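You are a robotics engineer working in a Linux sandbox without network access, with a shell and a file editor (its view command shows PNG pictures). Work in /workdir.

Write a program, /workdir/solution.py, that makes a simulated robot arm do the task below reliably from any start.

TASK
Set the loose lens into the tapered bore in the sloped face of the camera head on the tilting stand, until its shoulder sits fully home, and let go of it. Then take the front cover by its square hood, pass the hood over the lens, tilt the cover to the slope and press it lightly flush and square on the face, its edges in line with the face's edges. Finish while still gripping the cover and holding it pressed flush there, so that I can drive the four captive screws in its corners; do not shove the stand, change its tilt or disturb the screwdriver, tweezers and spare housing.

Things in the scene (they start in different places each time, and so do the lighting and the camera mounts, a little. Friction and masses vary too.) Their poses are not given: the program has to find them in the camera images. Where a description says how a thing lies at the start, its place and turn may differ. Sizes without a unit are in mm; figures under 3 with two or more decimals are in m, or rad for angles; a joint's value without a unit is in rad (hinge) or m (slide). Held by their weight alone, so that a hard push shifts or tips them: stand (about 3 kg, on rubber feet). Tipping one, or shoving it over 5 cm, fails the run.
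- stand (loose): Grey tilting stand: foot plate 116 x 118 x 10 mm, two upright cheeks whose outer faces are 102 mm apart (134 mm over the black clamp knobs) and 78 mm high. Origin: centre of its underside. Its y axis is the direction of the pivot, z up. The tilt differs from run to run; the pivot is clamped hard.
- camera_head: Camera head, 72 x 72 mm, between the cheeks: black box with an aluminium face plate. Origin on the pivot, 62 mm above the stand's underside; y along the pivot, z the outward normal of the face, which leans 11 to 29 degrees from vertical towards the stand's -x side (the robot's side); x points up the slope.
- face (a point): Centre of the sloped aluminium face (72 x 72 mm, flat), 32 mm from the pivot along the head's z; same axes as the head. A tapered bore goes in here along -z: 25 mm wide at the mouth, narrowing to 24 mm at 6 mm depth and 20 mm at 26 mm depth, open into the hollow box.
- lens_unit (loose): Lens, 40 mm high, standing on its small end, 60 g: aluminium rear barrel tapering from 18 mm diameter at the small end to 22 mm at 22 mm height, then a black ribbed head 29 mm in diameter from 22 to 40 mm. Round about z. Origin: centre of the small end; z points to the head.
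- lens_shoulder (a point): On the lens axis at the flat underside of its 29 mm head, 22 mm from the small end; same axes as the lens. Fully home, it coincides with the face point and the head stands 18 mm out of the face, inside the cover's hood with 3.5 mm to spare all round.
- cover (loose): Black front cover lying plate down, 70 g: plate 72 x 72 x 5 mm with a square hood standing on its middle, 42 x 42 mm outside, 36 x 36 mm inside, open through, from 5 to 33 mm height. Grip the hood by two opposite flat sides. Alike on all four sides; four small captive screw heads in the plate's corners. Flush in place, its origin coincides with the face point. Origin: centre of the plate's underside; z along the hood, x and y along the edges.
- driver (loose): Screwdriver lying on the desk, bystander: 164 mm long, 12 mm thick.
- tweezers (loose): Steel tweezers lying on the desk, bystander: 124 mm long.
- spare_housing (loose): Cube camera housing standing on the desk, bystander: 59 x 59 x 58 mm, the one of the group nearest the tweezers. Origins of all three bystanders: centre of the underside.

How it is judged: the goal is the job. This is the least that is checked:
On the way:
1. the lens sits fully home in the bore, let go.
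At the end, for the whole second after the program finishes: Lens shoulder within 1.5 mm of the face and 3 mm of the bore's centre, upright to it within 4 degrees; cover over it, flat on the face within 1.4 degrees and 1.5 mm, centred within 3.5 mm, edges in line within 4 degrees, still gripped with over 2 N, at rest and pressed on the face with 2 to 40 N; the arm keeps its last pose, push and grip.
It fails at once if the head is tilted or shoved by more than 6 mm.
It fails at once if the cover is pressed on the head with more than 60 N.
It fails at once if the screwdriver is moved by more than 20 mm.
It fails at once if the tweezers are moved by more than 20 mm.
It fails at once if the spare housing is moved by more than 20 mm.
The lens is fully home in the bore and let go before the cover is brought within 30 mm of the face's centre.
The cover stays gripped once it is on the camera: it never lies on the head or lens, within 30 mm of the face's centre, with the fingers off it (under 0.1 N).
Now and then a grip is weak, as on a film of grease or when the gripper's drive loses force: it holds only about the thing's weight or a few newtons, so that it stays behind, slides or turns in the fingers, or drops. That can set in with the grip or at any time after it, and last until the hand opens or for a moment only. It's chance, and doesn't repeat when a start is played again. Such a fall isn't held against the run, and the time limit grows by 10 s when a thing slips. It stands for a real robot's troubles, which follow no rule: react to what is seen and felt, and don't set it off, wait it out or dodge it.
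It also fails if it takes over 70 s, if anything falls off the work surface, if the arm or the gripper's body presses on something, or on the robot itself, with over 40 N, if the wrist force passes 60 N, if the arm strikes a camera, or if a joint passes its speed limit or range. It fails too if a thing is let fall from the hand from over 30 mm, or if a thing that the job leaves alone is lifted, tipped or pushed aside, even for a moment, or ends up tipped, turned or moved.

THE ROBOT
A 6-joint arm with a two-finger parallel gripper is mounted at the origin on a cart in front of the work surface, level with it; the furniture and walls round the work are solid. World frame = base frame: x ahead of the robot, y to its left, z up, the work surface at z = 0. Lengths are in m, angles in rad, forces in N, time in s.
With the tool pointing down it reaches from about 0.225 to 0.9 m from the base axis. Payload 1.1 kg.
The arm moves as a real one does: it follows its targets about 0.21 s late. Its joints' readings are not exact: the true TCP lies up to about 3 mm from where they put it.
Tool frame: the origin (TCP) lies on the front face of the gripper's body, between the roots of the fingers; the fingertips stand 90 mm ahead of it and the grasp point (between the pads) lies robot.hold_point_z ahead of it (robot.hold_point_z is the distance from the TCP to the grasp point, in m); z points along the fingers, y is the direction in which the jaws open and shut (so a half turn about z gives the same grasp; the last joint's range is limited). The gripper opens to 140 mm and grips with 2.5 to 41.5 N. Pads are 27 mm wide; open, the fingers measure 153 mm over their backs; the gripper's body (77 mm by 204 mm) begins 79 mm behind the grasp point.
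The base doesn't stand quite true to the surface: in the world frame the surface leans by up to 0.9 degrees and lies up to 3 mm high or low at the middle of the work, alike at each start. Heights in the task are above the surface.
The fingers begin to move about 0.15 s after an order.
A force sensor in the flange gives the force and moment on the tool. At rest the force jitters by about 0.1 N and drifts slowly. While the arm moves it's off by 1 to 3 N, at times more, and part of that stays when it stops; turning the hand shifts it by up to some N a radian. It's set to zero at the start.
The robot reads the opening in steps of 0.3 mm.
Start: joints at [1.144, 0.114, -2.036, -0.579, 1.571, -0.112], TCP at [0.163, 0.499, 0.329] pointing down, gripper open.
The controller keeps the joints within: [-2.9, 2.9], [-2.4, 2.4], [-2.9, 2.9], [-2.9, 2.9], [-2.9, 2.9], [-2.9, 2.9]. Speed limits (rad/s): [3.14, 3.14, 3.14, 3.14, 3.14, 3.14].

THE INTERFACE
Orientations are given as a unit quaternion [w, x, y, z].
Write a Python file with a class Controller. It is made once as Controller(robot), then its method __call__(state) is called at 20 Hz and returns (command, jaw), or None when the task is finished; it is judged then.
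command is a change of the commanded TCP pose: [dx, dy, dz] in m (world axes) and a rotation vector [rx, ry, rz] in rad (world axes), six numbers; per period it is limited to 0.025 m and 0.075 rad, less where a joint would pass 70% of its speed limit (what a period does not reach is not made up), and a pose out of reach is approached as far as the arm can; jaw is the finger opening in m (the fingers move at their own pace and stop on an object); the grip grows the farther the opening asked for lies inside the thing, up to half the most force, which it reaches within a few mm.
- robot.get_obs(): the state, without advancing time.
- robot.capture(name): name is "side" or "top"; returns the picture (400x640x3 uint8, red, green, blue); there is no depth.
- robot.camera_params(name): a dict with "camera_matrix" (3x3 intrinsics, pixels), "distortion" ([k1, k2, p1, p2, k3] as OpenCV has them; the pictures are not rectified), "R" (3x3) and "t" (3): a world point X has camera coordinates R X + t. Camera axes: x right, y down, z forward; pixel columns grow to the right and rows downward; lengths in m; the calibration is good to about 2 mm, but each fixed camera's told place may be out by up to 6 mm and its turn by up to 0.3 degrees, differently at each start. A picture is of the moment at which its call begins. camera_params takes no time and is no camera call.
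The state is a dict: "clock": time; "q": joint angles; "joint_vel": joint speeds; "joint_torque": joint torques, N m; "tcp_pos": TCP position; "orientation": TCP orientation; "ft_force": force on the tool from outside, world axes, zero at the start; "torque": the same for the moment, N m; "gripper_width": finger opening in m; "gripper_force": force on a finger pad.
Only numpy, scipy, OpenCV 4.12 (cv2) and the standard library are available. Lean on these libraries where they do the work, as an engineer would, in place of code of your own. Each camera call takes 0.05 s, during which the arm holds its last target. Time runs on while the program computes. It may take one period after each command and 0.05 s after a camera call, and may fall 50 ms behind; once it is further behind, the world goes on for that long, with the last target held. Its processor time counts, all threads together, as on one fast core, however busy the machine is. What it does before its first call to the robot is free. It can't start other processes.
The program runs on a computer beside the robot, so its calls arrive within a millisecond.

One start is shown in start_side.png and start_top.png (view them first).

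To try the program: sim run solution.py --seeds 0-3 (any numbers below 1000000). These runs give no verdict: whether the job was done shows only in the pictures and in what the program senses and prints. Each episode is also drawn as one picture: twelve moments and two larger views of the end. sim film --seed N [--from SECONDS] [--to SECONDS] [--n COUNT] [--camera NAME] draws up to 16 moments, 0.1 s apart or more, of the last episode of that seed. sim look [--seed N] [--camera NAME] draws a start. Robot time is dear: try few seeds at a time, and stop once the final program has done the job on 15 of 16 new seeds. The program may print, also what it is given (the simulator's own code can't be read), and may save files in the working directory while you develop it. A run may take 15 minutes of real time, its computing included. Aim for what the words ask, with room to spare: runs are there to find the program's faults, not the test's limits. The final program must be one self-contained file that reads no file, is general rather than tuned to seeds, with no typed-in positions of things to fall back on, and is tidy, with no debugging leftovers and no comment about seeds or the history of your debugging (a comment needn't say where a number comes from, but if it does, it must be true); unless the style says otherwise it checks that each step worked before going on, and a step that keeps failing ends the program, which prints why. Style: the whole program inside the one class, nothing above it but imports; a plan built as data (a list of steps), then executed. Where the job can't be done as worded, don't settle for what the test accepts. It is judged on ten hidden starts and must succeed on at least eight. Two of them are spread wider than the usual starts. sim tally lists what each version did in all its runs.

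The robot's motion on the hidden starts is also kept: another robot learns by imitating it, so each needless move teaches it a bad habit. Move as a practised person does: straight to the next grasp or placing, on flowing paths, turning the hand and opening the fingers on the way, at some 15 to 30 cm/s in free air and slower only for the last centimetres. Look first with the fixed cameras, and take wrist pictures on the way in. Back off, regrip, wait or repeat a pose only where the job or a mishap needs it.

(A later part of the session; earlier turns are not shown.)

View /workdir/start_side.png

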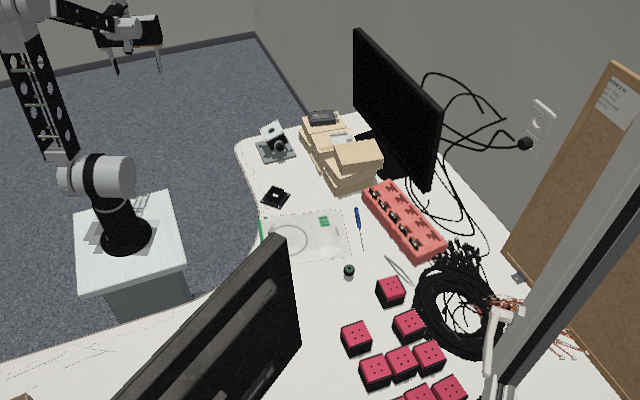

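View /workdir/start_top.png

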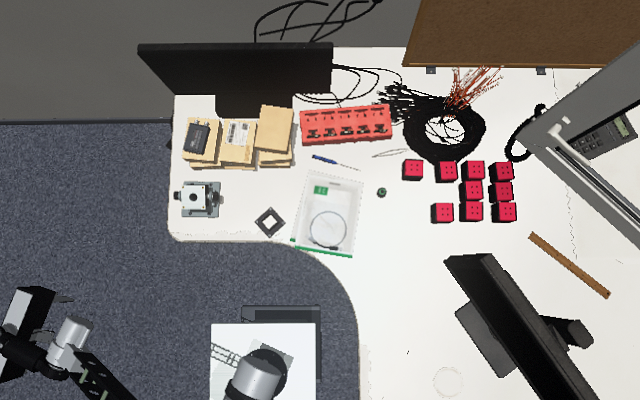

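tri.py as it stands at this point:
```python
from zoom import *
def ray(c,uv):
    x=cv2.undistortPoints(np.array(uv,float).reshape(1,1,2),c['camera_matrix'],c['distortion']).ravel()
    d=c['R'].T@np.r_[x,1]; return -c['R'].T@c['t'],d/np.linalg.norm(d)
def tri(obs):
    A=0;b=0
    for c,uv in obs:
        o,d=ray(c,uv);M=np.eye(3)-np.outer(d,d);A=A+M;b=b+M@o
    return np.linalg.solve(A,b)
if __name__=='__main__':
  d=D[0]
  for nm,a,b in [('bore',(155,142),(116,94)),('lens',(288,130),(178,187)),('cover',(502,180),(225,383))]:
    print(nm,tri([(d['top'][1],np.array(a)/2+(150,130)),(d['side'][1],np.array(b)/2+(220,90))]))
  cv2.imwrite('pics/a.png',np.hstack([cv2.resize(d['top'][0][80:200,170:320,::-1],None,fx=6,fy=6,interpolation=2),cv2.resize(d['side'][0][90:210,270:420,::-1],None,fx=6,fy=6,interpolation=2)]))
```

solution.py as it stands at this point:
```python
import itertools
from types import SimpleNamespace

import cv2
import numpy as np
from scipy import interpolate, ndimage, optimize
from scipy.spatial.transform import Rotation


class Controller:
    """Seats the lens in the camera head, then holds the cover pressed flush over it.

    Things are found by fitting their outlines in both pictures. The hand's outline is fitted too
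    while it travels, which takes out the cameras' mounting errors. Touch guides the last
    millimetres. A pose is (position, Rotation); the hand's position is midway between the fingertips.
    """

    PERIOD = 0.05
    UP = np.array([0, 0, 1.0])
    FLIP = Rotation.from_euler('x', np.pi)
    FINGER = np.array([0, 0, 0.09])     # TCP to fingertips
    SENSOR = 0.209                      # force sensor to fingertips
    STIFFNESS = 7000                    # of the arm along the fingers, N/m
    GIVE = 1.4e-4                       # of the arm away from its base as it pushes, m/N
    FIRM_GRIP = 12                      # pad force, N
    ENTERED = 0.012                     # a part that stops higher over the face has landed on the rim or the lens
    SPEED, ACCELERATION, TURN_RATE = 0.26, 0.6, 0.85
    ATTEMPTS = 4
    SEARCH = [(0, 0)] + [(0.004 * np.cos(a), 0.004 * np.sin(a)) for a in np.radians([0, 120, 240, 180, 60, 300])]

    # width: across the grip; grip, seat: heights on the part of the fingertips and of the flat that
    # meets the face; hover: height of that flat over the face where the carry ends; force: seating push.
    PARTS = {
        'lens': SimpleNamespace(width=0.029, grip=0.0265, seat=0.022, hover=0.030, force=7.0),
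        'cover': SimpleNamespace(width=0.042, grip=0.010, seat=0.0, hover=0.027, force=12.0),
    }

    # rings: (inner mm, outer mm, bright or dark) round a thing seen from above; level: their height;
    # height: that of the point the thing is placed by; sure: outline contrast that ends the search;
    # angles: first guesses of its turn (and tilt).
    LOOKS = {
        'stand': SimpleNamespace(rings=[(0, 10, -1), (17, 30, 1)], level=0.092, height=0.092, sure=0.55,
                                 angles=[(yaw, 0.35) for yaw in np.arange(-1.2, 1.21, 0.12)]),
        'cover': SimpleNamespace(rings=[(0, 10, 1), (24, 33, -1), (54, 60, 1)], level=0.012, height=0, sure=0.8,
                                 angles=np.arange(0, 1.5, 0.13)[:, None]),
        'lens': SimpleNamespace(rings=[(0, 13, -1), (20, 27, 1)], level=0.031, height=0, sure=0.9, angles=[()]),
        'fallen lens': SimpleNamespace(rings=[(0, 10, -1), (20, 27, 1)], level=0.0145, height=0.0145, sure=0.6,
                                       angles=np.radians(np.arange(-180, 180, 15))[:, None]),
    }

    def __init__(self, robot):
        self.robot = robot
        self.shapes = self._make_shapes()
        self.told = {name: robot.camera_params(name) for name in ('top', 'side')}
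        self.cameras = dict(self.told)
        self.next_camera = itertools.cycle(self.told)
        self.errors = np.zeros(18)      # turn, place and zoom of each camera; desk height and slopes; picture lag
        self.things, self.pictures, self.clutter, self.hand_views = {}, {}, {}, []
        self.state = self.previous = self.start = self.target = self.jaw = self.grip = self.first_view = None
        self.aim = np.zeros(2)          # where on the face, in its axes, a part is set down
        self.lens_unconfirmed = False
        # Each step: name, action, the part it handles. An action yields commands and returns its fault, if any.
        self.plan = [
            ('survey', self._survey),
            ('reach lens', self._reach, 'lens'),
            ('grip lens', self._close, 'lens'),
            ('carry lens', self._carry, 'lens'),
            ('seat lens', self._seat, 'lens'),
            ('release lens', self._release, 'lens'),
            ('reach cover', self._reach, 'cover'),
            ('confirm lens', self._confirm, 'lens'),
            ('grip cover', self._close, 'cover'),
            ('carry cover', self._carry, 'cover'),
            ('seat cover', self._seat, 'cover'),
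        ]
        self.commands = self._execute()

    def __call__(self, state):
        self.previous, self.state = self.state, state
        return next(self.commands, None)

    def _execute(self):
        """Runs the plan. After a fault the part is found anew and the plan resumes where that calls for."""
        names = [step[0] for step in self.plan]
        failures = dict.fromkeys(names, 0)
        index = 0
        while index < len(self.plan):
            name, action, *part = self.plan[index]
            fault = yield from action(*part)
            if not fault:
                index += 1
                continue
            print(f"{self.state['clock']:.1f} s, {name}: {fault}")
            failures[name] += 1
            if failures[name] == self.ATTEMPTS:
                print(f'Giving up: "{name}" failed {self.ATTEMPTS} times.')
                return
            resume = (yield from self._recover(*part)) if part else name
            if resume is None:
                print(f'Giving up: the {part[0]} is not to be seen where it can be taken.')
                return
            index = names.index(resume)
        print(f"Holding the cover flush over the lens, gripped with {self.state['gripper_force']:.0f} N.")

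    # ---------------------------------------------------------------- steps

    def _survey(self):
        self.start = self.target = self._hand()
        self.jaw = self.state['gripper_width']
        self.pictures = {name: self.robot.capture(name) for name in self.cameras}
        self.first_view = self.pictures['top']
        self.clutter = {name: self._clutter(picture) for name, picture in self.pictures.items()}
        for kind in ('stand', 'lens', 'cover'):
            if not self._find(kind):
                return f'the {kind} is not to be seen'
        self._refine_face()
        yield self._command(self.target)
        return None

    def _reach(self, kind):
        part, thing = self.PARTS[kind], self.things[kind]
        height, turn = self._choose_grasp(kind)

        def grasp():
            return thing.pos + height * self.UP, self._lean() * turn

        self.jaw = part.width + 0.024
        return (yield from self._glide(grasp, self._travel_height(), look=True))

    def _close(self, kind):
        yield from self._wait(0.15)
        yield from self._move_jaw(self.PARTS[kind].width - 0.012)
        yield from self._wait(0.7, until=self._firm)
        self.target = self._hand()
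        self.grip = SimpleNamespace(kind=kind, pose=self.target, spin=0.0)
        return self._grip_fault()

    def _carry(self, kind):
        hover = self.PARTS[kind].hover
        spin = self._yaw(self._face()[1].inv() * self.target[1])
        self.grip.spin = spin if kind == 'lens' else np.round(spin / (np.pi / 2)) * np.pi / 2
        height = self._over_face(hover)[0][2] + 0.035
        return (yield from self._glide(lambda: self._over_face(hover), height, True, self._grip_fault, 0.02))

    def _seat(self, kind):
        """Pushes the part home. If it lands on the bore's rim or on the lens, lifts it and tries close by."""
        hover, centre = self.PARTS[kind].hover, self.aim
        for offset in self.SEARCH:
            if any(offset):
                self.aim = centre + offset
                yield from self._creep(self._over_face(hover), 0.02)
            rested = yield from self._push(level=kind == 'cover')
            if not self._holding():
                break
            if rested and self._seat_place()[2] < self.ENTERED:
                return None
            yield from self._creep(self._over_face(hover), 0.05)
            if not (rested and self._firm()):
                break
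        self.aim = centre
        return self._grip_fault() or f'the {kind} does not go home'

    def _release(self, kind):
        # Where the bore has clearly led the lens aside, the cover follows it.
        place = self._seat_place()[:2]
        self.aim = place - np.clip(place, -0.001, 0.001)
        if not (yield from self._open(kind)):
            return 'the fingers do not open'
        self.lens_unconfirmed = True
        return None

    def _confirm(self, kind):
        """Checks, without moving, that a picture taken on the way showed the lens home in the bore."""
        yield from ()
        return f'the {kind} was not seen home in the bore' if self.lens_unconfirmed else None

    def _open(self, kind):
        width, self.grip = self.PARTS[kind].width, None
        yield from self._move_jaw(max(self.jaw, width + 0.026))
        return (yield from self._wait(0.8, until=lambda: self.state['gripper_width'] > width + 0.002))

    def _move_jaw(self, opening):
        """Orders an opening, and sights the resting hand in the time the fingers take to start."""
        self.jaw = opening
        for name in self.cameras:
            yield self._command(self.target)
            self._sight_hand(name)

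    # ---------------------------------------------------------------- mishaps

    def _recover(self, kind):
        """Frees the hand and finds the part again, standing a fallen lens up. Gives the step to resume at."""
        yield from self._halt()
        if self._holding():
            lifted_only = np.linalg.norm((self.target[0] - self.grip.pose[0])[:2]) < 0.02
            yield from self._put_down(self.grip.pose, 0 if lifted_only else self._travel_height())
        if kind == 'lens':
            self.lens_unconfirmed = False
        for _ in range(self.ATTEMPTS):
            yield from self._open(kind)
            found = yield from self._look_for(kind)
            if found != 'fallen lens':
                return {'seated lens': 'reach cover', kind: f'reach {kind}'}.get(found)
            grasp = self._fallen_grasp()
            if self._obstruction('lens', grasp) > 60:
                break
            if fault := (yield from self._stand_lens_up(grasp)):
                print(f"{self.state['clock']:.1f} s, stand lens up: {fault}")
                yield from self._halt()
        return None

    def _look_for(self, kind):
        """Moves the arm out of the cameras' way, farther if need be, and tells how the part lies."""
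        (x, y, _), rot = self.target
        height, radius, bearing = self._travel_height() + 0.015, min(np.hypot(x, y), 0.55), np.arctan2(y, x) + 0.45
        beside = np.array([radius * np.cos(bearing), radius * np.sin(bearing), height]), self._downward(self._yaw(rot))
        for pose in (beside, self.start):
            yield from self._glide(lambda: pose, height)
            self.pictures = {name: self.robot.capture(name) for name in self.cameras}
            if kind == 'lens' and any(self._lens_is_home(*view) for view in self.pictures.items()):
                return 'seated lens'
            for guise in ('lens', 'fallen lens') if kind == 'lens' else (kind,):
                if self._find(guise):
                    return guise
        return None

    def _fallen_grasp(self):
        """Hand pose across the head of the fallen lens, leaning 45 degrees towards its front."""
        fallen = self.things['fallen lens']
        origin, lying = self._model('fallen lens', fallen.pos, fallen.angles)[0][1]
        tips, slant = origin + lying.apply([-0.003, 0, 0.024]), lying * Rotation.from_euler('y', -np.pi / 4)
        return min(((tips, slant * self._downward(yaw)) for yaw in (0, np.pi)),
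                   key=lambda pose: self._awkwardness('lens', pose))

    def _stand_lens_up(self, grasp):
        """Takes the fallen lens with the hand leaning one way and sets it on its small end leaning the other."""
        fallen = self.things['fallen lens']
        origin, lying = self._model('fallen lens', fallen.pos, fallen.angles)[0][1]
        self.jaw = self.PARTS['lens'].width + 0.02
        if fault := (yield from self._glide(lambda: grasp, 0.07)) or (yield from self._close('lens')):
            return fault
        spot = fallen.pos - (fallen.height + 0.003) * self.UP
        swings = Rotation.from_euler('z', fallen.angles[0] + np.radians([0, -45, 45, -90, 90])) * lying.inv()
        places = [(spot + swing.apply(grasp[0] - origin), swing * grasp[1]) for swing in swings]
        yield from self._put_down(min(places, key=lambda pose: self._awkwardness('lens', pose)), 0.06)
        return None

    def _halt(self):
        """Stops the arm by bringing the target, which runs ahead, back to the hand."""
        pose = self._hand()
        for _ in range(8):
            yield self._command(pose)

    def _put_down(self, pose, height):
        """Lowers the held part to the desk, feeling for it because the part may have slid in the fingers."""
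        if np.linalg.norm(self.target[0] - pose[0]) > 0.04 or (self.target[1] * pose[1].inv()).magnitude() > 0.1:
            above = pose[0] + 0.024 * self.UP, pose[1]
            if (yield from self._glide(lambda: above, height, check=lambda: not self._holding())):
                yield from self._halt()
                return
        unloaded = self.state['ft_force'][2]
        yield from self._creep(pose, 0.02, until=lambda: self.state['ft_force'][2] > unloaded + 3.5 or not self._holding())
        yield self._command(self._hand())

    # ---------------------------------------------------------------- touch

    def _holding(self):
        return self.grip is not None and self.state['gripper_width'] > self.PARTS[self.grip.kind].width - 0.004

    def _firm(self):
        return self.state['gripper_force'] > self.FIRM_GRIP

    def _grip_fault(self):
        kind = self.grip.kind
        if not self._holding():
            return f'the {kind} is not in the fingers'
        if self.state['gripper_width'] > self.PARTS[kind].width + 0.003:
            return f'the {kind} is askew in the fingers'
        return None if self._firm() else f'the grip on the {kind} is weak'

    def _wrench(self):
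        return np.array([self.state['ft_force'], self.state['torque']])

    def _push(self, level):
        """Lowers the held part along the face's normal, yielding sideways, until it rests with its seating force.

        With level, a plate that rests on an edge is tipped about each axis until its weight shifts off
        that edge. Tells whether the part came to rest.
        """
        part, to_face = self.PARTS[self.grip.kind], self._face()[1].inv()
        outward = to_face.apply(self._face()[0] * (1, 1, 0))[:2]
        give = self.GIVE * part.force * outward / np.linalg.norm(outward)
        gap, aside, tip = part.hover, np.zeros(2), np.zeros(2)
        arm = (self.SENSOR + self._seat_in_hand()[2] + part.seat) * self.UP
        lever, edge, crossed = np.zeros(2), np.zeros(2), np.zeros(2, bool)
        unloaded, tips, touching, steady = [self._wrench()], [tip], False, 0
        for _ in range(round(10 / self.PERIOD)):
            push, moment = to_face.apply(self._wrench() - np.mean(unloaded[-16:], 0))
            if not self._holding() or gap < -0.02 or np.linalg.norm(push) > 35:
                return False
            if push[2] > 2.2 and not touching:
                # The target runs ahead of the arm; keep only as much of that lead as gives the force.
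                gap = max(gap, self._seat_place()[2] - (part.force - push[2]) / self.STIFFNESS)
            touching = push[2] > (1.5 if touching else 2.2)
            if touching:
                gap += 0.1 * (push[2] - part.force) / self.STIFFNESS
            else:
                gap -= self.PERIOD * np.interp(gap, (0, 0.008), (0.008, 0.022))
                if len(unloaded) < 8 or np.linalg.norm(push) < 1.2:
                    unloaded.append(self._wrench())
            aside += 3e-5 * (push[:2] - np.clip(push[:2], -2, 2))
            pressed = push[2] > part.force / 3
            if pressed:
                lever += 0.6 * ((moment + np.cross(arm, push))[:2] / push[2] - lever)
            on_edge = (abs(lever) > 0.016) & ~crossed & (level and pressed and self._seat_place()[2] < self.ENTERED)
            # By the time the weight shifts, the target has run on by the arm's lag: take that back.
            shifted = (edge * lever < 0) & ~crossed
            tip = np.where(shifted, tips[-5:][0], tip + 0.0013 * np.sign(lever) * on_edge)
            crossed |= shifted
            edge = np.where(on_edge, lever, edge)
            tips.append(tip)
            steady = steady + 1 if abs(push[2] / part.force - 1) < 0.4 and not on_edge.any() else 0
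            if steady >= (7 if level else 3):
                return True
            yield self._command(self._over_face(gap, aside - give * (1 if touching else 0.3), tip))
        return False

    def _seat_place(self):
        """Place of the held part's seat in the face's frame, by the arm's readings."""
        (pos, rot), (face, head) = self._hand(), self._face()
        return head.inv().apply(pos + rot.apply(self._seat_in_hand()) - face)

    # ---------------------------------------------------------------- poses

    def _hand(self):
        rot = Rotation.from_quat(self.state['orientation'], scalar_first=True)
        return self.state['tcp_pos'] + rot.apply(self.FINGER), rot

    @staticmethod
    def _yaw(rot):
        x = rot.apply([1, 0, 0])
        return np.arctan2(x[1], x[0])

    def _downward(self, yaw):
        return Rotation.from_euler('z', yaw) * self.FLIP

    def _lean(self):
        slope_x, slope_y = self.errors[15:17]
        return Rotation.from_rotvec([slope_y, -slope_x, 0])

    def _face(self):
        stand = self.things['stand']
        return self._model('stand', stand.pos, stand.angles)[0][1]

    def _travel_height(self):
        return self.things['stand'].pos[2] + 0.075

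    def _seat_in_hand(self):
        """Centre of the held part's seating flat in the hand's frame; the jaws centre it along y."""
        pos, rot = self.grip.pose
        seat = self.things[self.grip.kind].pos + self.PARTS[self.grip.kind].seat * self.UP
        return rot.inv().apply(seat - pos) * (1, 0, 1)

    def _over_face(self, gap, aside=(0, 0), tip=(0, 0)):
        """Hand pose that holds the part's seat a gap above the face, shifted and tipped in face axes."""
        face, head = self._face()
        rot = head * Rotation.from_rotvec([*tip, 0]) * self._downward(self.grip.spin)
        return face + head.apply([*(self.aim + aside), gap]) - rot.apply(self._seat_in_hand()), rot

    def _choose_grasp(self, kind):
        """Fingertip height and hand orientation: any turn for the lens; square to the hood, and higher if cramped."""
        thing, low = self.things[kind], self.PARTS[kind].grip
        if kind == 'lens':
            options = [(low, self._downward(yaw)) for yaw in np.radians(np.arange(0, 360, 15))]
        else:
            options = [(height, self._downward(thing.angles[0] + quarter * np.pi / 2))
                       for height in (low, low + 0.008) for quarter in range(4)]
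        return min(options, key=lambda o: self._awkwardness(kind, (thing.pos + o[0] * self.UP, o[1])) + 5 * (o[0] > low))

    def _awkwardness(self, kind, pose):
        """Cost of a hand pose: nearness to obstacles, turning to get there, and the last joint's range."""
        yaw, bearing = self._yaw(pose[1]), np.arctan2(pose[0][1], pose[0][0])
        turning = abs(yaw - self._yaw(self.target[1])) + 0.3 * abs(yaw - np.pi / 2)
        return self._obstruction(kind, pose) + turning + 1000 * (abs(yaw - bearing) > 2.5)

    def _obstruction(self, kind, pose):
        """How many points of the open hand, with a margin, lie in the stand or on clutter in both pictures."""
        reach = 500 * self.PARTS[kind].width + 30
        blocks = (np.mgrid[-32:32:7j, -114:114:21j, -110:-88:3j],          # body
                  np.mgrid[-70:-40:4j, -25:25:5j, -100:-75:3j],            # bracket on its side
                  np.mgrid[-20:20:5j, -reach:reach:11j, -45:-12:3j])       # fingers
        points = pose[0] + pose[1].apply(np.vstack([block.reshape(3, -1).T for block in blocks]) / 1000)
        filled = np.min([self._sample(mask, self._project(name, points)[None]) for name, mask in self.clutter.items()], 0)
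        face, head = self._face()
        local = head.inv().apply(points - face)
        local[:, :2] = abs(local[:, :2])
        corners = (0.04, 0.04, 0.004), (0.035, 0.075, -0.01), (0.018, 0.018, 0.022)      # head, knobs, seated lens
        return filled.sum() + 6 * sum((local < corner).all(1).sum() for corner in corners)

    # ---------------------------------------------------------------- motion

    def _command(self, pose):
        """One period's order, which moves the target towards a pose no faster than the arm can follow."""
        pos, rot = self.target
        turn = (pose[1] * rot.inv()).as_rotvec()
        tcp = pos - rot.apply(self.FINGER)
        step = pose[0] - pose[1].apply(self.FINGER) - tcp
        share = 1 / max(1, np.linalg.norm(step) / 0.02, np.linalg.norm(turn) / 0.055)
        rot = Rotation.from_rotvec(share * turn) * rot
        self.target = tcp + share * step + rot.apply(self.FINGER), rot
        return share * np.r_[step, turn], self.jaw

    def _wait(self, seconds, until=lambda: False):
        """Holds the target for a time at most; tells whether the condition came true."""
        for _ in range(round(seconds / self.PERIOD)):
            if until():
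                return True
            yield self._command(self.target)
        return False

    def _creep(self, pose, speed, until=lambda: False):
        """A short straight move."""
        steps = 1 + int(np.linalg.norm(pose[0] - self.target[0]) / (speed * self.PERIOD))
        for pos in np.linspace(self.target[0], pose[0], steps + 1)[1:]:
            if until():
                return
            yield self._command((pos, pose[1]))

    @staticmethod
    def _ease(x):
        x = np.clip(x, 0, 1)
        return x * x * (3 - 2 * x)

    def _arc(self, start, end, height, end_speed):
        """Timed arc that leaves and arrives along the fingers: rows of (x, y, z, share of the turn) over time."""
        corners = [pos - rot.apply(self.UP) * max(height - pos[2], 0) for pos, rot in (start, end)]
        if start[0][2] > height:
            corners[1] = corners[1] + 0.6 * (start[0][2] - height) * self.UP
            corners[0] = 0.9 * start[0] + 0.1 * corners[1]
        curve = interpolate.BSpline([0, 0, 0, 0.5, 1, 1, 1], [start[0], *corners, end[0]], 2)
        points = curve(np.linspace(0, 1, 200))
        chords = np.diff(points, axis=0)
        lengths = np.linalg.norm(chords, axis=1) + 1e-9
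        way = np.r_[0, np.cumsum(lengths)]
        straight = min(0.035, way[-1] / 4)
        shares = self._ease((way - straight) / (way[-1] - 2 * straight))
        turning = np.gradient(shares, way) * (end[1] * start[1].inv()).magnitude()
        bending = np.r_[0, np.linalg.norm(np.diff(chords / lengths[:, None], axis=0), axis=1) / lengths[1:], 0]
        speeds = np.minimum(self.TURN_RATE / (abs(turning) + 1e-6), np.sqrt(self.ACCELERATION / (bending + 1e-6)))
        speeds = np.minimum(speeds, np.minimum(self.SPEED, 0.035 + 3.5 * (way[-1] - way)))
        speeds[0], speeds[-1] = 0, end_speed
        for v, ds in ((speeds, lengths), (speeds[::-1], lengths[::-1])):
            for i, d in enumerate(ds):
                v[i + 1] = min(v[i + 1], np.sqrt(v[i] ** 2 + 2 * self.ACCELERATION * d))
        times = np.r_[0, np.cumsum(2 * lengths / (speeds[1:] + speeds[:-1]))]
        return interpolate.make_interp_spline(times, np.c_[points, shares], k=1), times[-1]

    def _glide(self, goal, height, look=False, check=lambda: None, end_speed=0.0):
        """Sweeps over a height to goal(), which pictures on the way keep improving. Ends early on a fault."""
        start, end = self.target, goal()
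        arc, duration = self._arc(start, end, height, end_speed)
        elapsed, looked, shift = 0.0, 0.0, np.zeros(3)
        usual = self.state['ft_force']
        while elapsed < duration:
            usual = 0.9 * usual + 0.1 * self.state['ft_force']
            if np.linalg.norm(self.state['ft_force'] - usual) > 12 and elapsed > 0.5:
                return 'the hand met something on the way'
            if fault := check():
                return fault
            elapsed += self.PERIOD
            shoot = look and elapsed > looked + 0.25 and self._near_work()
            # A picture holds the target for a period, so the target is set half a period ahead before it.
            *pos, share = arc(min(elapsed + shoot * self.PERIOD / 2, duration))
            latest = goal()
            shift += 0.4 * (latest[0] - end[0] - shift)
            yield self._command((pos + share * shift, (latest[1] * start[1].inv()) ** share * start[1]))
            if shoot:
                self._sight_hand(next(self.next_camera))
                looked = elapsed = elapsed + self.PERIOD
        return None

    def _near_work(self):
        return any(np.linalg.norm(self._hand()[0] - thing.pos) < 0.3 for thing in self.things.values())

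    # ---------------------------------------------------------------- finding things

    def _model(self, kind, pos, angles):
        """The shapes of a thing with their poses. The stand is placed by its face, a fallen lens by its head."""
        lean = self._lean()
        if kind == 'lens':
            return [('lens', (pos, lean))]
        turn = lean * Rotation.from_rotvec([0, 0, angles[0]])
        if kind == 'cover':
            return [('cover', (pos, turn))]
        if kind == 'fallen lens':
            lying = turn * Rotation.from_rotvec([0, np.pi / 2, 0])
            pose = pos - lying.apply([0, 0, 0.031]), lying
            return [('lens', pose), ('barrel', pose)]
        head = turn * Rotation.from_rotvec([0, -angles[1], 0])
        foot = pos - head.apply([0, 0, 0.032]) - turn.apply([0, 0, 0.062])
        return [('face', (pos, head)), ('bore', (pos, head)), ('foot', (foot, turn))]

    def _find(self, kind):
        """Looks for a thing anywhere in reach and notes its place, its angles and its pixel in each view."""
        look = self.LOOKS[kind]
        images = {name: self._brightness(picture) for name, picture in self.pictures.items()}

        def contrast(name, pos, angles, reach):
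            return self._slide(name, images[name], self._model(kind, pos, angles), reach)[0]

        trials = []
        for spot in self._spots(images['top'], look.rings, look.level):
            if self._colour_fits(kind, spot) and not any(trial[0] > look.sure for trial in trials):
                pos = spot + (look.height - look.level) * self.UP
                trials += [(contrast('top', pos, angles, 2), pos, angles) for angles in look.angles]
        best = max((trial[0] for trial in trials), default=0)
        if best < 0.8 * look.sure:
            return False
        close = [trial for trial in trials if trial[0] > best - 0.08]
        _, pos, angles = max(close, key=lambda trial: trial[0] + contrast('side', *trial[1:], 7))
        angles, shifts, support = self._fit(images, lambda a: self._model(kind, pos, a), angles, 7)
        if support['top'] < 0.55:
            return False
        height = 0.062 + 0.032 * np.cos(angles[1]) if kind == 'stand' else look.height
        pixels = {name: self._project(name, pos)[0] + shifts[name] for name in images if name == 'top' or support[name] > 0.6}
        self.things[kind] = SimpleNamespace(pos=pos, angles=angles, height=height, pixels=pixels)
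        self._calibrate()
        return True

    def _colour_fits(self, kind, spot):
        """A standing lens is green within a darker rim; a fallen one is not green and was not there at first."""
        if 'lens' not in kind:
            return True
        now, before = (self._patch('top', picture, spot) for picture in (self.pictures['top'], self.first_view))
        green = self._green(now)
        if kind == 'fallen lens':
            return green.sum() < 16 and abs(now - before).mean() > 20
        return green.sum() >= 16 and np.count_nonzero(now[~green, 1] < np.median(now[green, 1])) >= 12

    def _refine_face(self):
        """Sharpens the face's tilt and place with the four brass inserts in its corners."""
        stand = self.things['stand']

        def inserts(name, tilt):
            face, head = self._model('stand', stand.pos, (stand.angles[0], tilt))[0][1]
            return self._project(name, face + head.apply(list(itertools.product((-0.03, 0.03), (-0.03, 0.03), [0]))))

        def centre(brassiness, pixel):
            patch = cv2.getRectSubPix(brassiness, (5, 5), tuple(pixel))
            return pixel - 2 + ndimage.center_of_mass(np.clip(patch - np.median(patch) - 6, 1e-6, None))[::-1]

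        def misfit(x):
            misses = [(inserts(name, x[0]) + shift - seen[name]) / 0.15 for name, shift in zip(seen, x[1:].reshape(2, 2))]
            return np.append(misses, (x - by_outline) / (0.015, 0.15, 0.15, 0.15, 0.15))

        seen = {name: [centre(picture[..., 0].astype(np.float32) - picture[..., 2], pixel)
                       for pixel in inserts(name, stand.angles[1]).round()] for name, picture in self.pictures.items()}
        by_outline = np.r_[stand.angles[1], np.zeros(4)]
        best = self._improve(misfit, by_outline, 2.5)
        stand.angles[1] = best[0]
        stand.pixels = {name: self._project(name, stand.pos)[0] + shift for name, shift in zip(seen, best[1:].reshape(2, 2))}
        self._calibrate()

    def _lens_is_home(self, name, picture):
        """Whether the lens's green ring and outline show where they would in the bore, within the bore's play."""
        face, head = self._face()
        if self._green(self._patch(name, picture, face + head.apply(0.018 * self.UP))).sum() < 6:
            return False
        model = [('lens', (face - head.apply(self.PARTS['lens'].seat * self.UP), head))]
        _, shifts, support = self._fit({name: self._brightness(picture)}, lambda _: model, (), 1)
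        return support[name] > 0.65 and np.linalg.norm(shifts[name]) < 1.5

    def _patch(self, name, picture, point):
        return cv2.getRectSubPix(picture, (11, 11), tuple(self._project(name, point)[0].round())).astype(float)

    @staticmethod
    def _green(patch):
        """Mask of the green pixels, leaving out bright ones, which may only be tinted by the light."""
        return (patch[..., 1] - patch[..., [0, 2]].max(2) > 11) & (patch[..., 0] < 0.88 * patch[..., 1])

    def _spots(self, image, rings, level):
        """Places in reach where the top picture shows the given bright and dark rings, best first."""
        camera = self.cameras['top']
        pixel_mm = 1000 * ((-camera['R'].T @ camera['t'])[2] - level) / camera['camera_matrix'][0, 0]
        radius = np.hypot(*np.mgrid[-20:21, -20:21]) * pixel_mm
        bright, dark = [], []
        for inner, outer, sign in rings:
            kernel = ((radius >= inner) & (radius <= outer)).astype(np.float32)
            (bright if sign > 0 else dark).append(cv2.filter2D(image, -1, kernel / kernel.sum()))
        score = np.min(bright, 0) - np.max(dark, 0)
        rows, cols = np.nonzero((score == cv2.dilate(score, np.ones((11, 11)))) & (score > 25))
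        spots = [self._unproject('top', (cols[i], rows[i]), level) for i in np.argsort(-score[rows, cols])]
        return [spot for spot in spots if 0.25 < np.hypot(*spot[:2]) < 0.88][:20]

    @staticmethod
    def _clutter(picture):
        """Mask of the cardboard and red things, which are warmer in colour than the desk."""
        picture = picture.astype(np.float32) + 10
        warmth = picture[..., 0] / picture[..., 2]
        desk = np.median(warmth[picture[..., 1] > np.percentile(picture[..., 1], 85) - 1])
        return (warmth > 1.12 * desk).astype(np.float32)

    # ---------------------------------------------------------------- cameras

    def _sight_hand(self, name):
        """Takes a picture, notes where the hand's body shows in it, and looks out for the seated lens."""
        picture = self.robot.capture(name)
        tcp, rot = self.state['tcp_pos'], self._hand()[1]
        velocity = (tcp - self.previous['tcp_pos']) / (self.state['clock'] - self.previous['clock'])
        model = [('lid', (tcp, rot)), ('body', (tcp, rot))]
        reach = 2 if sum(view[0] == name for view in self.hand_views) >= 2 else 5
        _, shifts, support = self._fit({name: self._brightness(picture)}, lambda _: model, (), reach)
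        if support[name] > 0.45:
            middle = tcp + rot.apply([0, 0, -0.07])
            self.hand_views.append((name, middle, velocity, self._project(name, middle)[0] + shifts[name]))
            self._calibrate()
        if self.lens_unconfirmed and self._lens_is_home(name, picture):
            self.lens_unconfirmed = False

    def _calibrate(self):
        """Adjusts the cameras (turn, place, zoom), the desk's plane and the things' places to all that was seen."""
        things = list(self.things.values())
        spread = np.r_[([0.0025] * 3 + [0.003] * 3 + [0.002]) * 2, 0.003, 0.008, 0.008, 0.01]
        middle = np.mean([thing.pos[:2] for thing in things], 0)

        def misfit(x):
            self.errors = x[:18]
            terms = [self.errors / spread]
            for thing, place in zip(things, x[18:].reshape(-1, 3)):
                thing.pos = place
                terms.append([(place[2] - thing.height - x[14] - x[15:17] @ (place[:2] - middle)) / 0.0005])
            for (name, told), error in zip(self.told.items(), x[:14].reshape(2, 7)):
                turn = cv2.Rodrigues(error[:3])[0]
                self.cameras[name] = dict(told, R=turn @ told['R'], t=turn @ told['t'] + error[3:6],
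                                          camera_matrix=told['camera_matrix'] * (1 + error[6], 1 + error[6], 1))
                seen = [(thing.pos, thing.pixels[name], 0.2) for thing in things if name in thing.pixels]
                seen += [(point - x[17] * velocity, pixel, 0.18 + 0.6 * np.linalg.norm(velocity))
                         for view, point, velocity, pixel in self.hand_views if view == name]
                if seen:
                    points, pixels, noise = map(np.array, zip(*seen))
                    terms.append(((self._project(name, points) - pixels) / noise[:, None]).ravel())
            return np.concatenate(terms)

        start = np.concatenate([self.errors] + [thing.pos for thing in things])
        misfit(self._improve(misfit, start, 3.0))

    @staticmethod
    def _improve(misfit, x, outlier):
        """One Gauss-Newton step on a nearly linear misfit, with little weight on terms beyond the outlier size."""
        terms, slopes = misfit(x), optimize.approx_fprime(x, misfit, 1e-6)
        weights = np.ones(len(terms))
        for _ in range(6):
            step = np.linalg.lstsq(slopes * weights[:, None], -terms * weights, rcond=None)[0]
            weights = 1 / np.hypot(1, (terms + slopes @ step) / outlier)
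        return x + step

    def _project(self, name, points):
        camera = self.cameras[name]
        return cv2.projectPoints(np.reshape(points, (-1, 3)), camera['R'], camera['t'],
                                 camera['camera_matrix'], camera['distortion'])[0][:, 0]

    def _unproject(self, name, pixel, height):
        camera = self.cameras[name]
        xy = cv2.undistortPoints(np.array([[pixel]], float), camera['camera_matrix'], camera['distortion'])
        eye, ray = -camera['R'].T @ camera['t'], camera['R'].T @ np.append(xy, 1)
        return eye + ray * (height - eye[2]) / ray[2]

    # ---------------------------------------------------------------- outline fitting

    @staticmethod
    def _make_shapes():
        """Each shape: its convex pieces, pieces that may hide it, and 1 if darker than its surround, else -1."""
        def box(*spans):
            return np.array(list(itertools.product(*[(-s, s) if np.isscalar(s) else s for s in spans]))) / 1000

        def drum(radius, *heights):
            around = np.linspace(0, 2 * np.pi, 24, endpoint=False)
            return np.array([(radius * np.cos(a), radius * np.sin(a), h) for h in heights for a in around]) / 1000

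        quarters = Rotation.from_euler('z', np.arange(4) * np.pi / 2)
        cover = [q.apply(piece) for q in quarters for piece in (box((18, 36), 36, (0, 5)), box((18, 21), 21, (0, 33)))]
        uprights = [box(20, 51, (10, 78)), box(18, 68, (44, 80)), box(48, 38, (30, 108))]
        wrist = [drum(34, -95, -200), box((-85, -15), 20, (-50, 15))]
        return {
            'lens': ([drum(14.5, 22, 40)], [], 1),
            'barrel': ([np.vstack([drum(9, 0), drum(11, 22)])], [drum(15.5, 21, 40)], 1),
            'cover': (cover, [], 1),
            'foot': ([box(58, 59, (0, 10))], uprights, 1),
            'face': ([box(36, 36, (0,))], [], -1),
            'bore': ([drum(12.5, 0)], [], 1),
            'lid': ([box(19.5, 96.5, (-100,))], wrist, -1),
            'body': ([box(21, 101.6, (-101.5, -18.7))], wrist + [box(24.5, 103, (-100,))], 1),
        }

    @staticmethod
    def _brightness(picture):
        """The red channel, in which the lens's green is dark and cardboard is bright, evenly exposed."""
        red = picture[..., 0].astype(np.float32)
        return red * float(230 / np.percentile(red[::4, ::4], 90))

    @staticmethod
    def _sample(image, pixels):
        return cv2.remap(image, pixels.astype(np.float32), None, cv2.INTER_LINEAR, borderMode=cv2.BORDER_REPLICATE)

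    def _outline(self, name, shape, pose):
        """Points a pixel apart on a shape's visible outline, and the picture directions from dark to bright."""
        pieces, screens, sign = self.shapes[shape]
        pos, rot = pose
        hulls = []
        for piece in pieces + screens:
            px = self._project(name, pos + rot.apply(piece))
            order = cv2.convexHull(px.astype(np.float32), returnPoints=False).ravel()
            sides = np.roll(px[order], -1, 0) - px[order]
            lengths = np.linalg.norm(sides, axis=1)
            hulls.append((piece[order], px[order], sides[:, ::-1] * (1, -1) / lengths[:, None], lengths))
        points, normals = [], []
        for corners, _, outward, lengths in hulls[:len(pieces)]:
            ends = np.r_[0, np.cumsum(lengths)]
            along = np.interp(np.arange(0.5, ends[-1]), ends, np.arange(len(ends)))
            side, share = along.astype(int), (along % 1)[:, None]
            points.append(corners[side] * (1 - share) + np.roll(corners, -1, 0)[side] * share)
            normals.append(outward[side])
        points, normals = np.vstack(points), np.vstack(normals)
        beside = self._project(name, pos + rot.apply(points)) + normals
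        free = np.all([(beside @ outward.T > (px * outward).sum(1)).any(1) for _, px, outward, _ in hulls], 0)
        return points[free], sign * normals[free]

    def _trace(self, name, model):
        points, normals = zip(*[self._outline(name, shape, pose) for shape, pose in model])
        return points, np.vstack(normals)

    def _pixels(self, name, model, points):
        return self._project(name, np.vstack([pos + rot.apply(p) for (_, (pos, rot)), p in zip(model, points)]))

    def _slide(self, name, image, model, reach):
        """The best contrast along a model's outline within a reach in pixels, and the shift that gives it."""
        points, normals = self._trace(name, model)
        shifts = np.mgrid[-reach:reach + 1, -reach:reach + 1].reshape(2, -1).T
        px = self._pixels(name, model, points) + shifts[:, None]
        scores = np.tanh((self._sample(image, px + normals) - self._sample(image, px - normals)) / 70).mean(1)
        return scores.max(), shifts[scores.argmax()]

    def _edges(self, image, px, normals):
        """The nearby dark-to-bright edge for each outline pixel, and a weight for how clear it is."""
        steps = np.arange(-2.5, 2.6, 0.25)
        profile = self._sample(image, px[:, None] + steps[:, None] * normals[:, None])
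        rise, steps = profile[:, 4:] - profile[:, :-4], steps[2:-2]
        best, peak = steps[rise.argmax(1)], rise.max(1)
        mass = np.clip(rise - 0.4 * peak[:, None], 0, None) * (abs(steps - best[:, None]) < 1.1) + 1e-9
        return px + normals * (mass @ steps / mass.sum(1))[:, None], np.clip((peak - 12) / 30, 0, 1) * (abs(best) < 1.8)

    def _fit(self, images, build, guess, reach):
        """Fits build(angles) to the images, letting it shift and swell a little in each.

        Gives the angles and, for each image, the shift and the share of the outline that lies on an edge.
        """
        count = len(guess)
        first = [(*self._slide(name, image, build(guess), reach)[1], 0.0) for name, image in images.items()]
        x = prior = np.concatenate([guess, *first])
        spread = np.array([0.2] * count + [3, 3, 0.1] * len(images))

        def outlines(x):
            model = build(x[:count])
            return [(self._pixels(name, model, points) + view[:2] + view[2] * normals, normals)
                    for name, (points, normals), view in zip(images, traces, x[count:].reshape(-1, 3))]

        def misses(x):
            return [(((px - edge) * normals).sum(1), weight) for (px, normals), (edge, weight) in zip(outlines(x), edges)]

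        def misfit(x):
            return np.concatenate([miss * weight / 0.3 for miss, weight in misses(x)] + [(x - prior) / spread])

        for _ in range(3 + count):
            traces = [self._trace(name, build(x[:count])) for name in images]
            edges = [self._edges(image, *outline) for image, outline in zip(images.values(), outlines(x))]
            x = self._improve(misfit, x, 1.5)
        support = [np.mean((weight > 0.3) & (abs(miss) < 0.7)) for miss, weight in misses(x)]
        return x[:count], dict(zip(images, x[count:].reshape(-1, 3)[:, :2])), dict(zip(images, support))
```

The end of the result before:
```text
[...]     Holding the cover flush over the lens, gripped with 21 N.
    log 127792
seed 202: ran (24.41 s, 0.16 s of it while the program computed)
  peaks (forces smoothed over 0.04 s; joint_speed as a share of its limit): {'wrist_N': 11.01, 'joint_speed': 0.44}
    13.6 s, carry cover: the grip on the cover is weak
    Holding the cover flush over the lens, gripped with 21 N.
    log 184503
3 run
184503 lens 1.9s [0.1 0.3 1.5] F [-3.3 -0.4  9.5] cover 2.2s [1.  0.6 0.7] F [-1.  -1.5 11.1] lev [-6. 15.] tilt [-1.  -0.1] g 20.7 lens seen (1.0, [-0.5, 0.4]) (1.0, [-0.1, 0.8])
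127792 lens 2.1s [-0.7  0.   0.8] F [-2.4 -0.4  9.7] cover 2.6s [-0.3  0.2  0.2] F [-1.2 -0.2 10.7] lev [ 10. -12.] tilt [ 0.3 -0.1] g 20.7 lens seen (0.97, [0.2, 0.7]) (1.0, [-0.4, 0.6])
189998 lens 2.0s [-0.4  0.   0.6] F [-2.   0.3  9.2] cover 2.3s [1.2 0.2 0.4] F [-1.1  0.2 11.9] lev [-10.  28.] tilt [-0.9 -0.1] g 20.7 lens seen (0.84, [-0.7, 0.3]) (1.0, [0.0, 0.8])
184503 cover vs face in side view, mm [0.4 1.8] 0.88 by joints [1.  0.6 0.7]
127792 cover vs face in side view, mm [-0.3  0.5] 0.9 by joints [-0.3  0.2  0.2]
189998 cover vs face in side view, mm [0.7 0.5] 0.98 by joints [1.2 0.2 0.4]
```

```bash
cd /workdir; python3 - <<'E'
from tri import *
d=D[0]
cv2.imwrite('pics/a.png',np.hstack([cv2.resize(d['top'][0][200:400,400:620,::-1],None,fx=4,fy=4,interpolation=2),cv2.resize(d['side'][0][200:400,110:330,::-1],None,fx=4,fy=4,interpolation=2)]))
from scipy.spatial.transform import Rotation
print(Rotation.identity().apply(np.zeros((0,3))).shape)
E
```

View /workdir/pics/a.png

```text
(0, 3)
```

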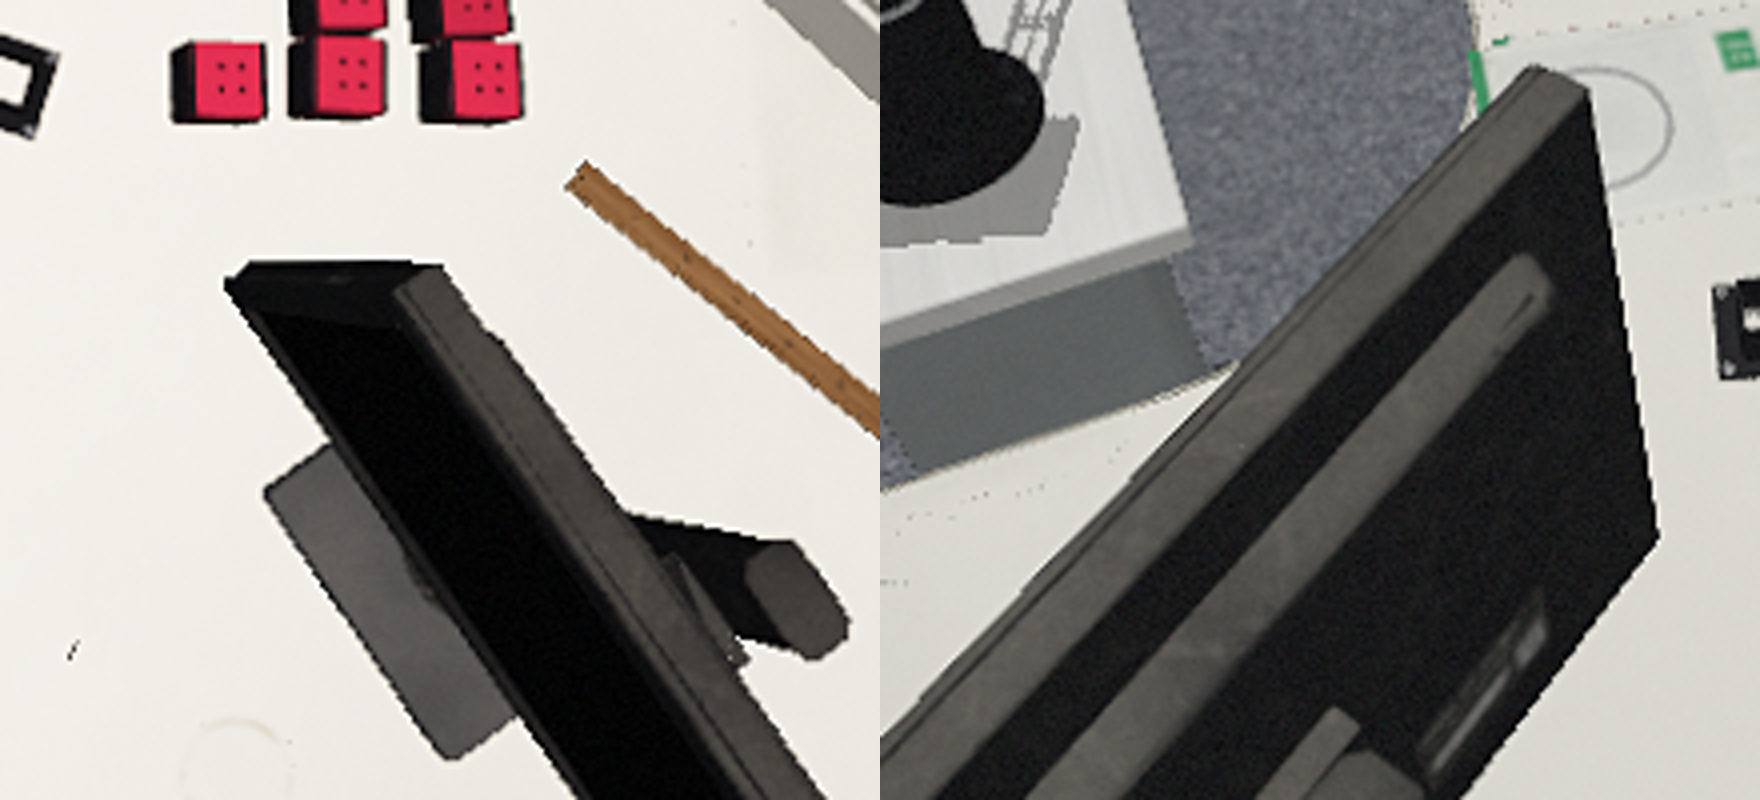

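```bash
cd /workdir; python3 - <<'E'
from tri import *
d=D[0]
for a,b in [((395,290),(1533,66)),((442,266),(1588,92)),((250,262),(1658,538))]:
    print(tri([(d['top'][1],(np.array(a)+.5)/4-.5+(400,200)),(d['side'][1],(np.array(b)-(880,0)+.5)/4-.5+(110,200))]).round(3))
s=open('solution.py').read()
def rep(a,b):
    global s
    assert a in s,a
    s=s.replace(a,b)
rep("        spin = self._yaw(self._face()[1].inv() * self.target[1])\n","        # The hand turns about the fingers no more than the part and the last joint's range call for.\n        spin = np.clip(self._yaw(self._face()[1].inv() * self.target[1]), -1.8, 2.2)\n")
rep("        return (yield from self._glide(lambda: self._over_face(hover), height, True, self._grip_fault, 0.02))","        return (yield from self._glide(lambda: self._over_face(hover), height,\n                                       look=True, check=self._grip_fault, end_speed=0.02))")
rep("""        unloaded = self.state['ft_force'][2]
        yield from self._creep(pose, 0.02, until=lambda: self.state['ft_force'][2] > unloaded + 3.5 or not self._holding())""","""        landed = self.state['ft_force'][2] + 3.5
        yield from self._creep(pose, 0.02, until=lambda: self.state['ft_force'][2] > landed or not self._holding())""")
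rep("        return min(options, key=lambda o: self._awkwardness(kind, (thing.pos + o[0] * self.UP, o[1])) + 5 * (o[0] > low))","""        costs = [self._awkwardness(kind, (thing.pos + height * self.UP, turn)) + 5 * (height > low)
                 for height, turn in options]
        return options[np.argmin(costs)]""")
rep("filled = np.min([self._sample(mask, self._project(name, points)[None]) for name, mask in self.clutter.items()], 0)","filled = np.min([self._sample(mask, self._project(name, points)[None])\n                         for name, mask in self.clutter.items()], 0)")
rep("shifts[name] for name in images if name == 'top'","shifts[name]\n                  for name in images if name == 'top'")
rep("/ 0.15 for name, shift in zip(seen, x[1:]","/ 0.15\n                      for name, shift in zip(seen, x[1:]")
rep("+ shift for name, shift in zip(seen, best","+ shift\n                        for name, shift in zip(seen, best")
rep("weight) for (px, normals), (edge, weight) in","weight)\n                    for (px, normals), (edge, weight) in")
rep("""            if self._colour_fits(kind, spot) and not any(trial[0] > look.sure for trial in trials):
""","""            if any(trial[0] > look.sure for trial in trials):
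                break
            if self._colour_fits(kind, spot) and (kind == 'stand' or not self._over_stand(spot)):
""")
rep("    def _colour_fits(",'''    def _over_stand(self, spot):
        """Whether a spot shows on the stand's face, where a part would not be at the desk's height."""
        face = self._unproject('top', self.things['stand'].pixels['top'], spot[2])
        return np.linalg.norm(spot - face) < 0.055

    def _colour_fits(''')
rep("        tcp, rot = self.state['tcp_pos'], self._hand()[1]\n        velocity = (tcp - self.previous['tcp_pos']) / (self.state['clock'] - self.previous['clock'])","        tcp, rot = self.state['tcp_pos'], self._hand()[1]\n        velocity = (tcp - self.previous['tcp_pos']) / max(self.state['clock'] - self.previous['clock'], self.PERIOD)")
rep("""        \"\"\"Each shape: its convex pieces, pieces that may hide it, and 1 if darker than its surround, else -1.\"\"\"
""","""        \"\"\"Each shape: its convex pieces, pieces that may hide it, and 1 if darker than its surround, else -1.

        Sizes are given in mm. The lid and body are the gripper's pale top and black box, in the tool frame.
        \"\"\"
""")
open('solution.py','w').write(s)
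E
python3 t8.py | grep -c MISSED; awk 'length>120' solution.py
```

```text
[ 0.316 -0.518  0.452]
[ 0.33  -0.543  0.455]
[ 0.344 -0.555  0.094]
0
```

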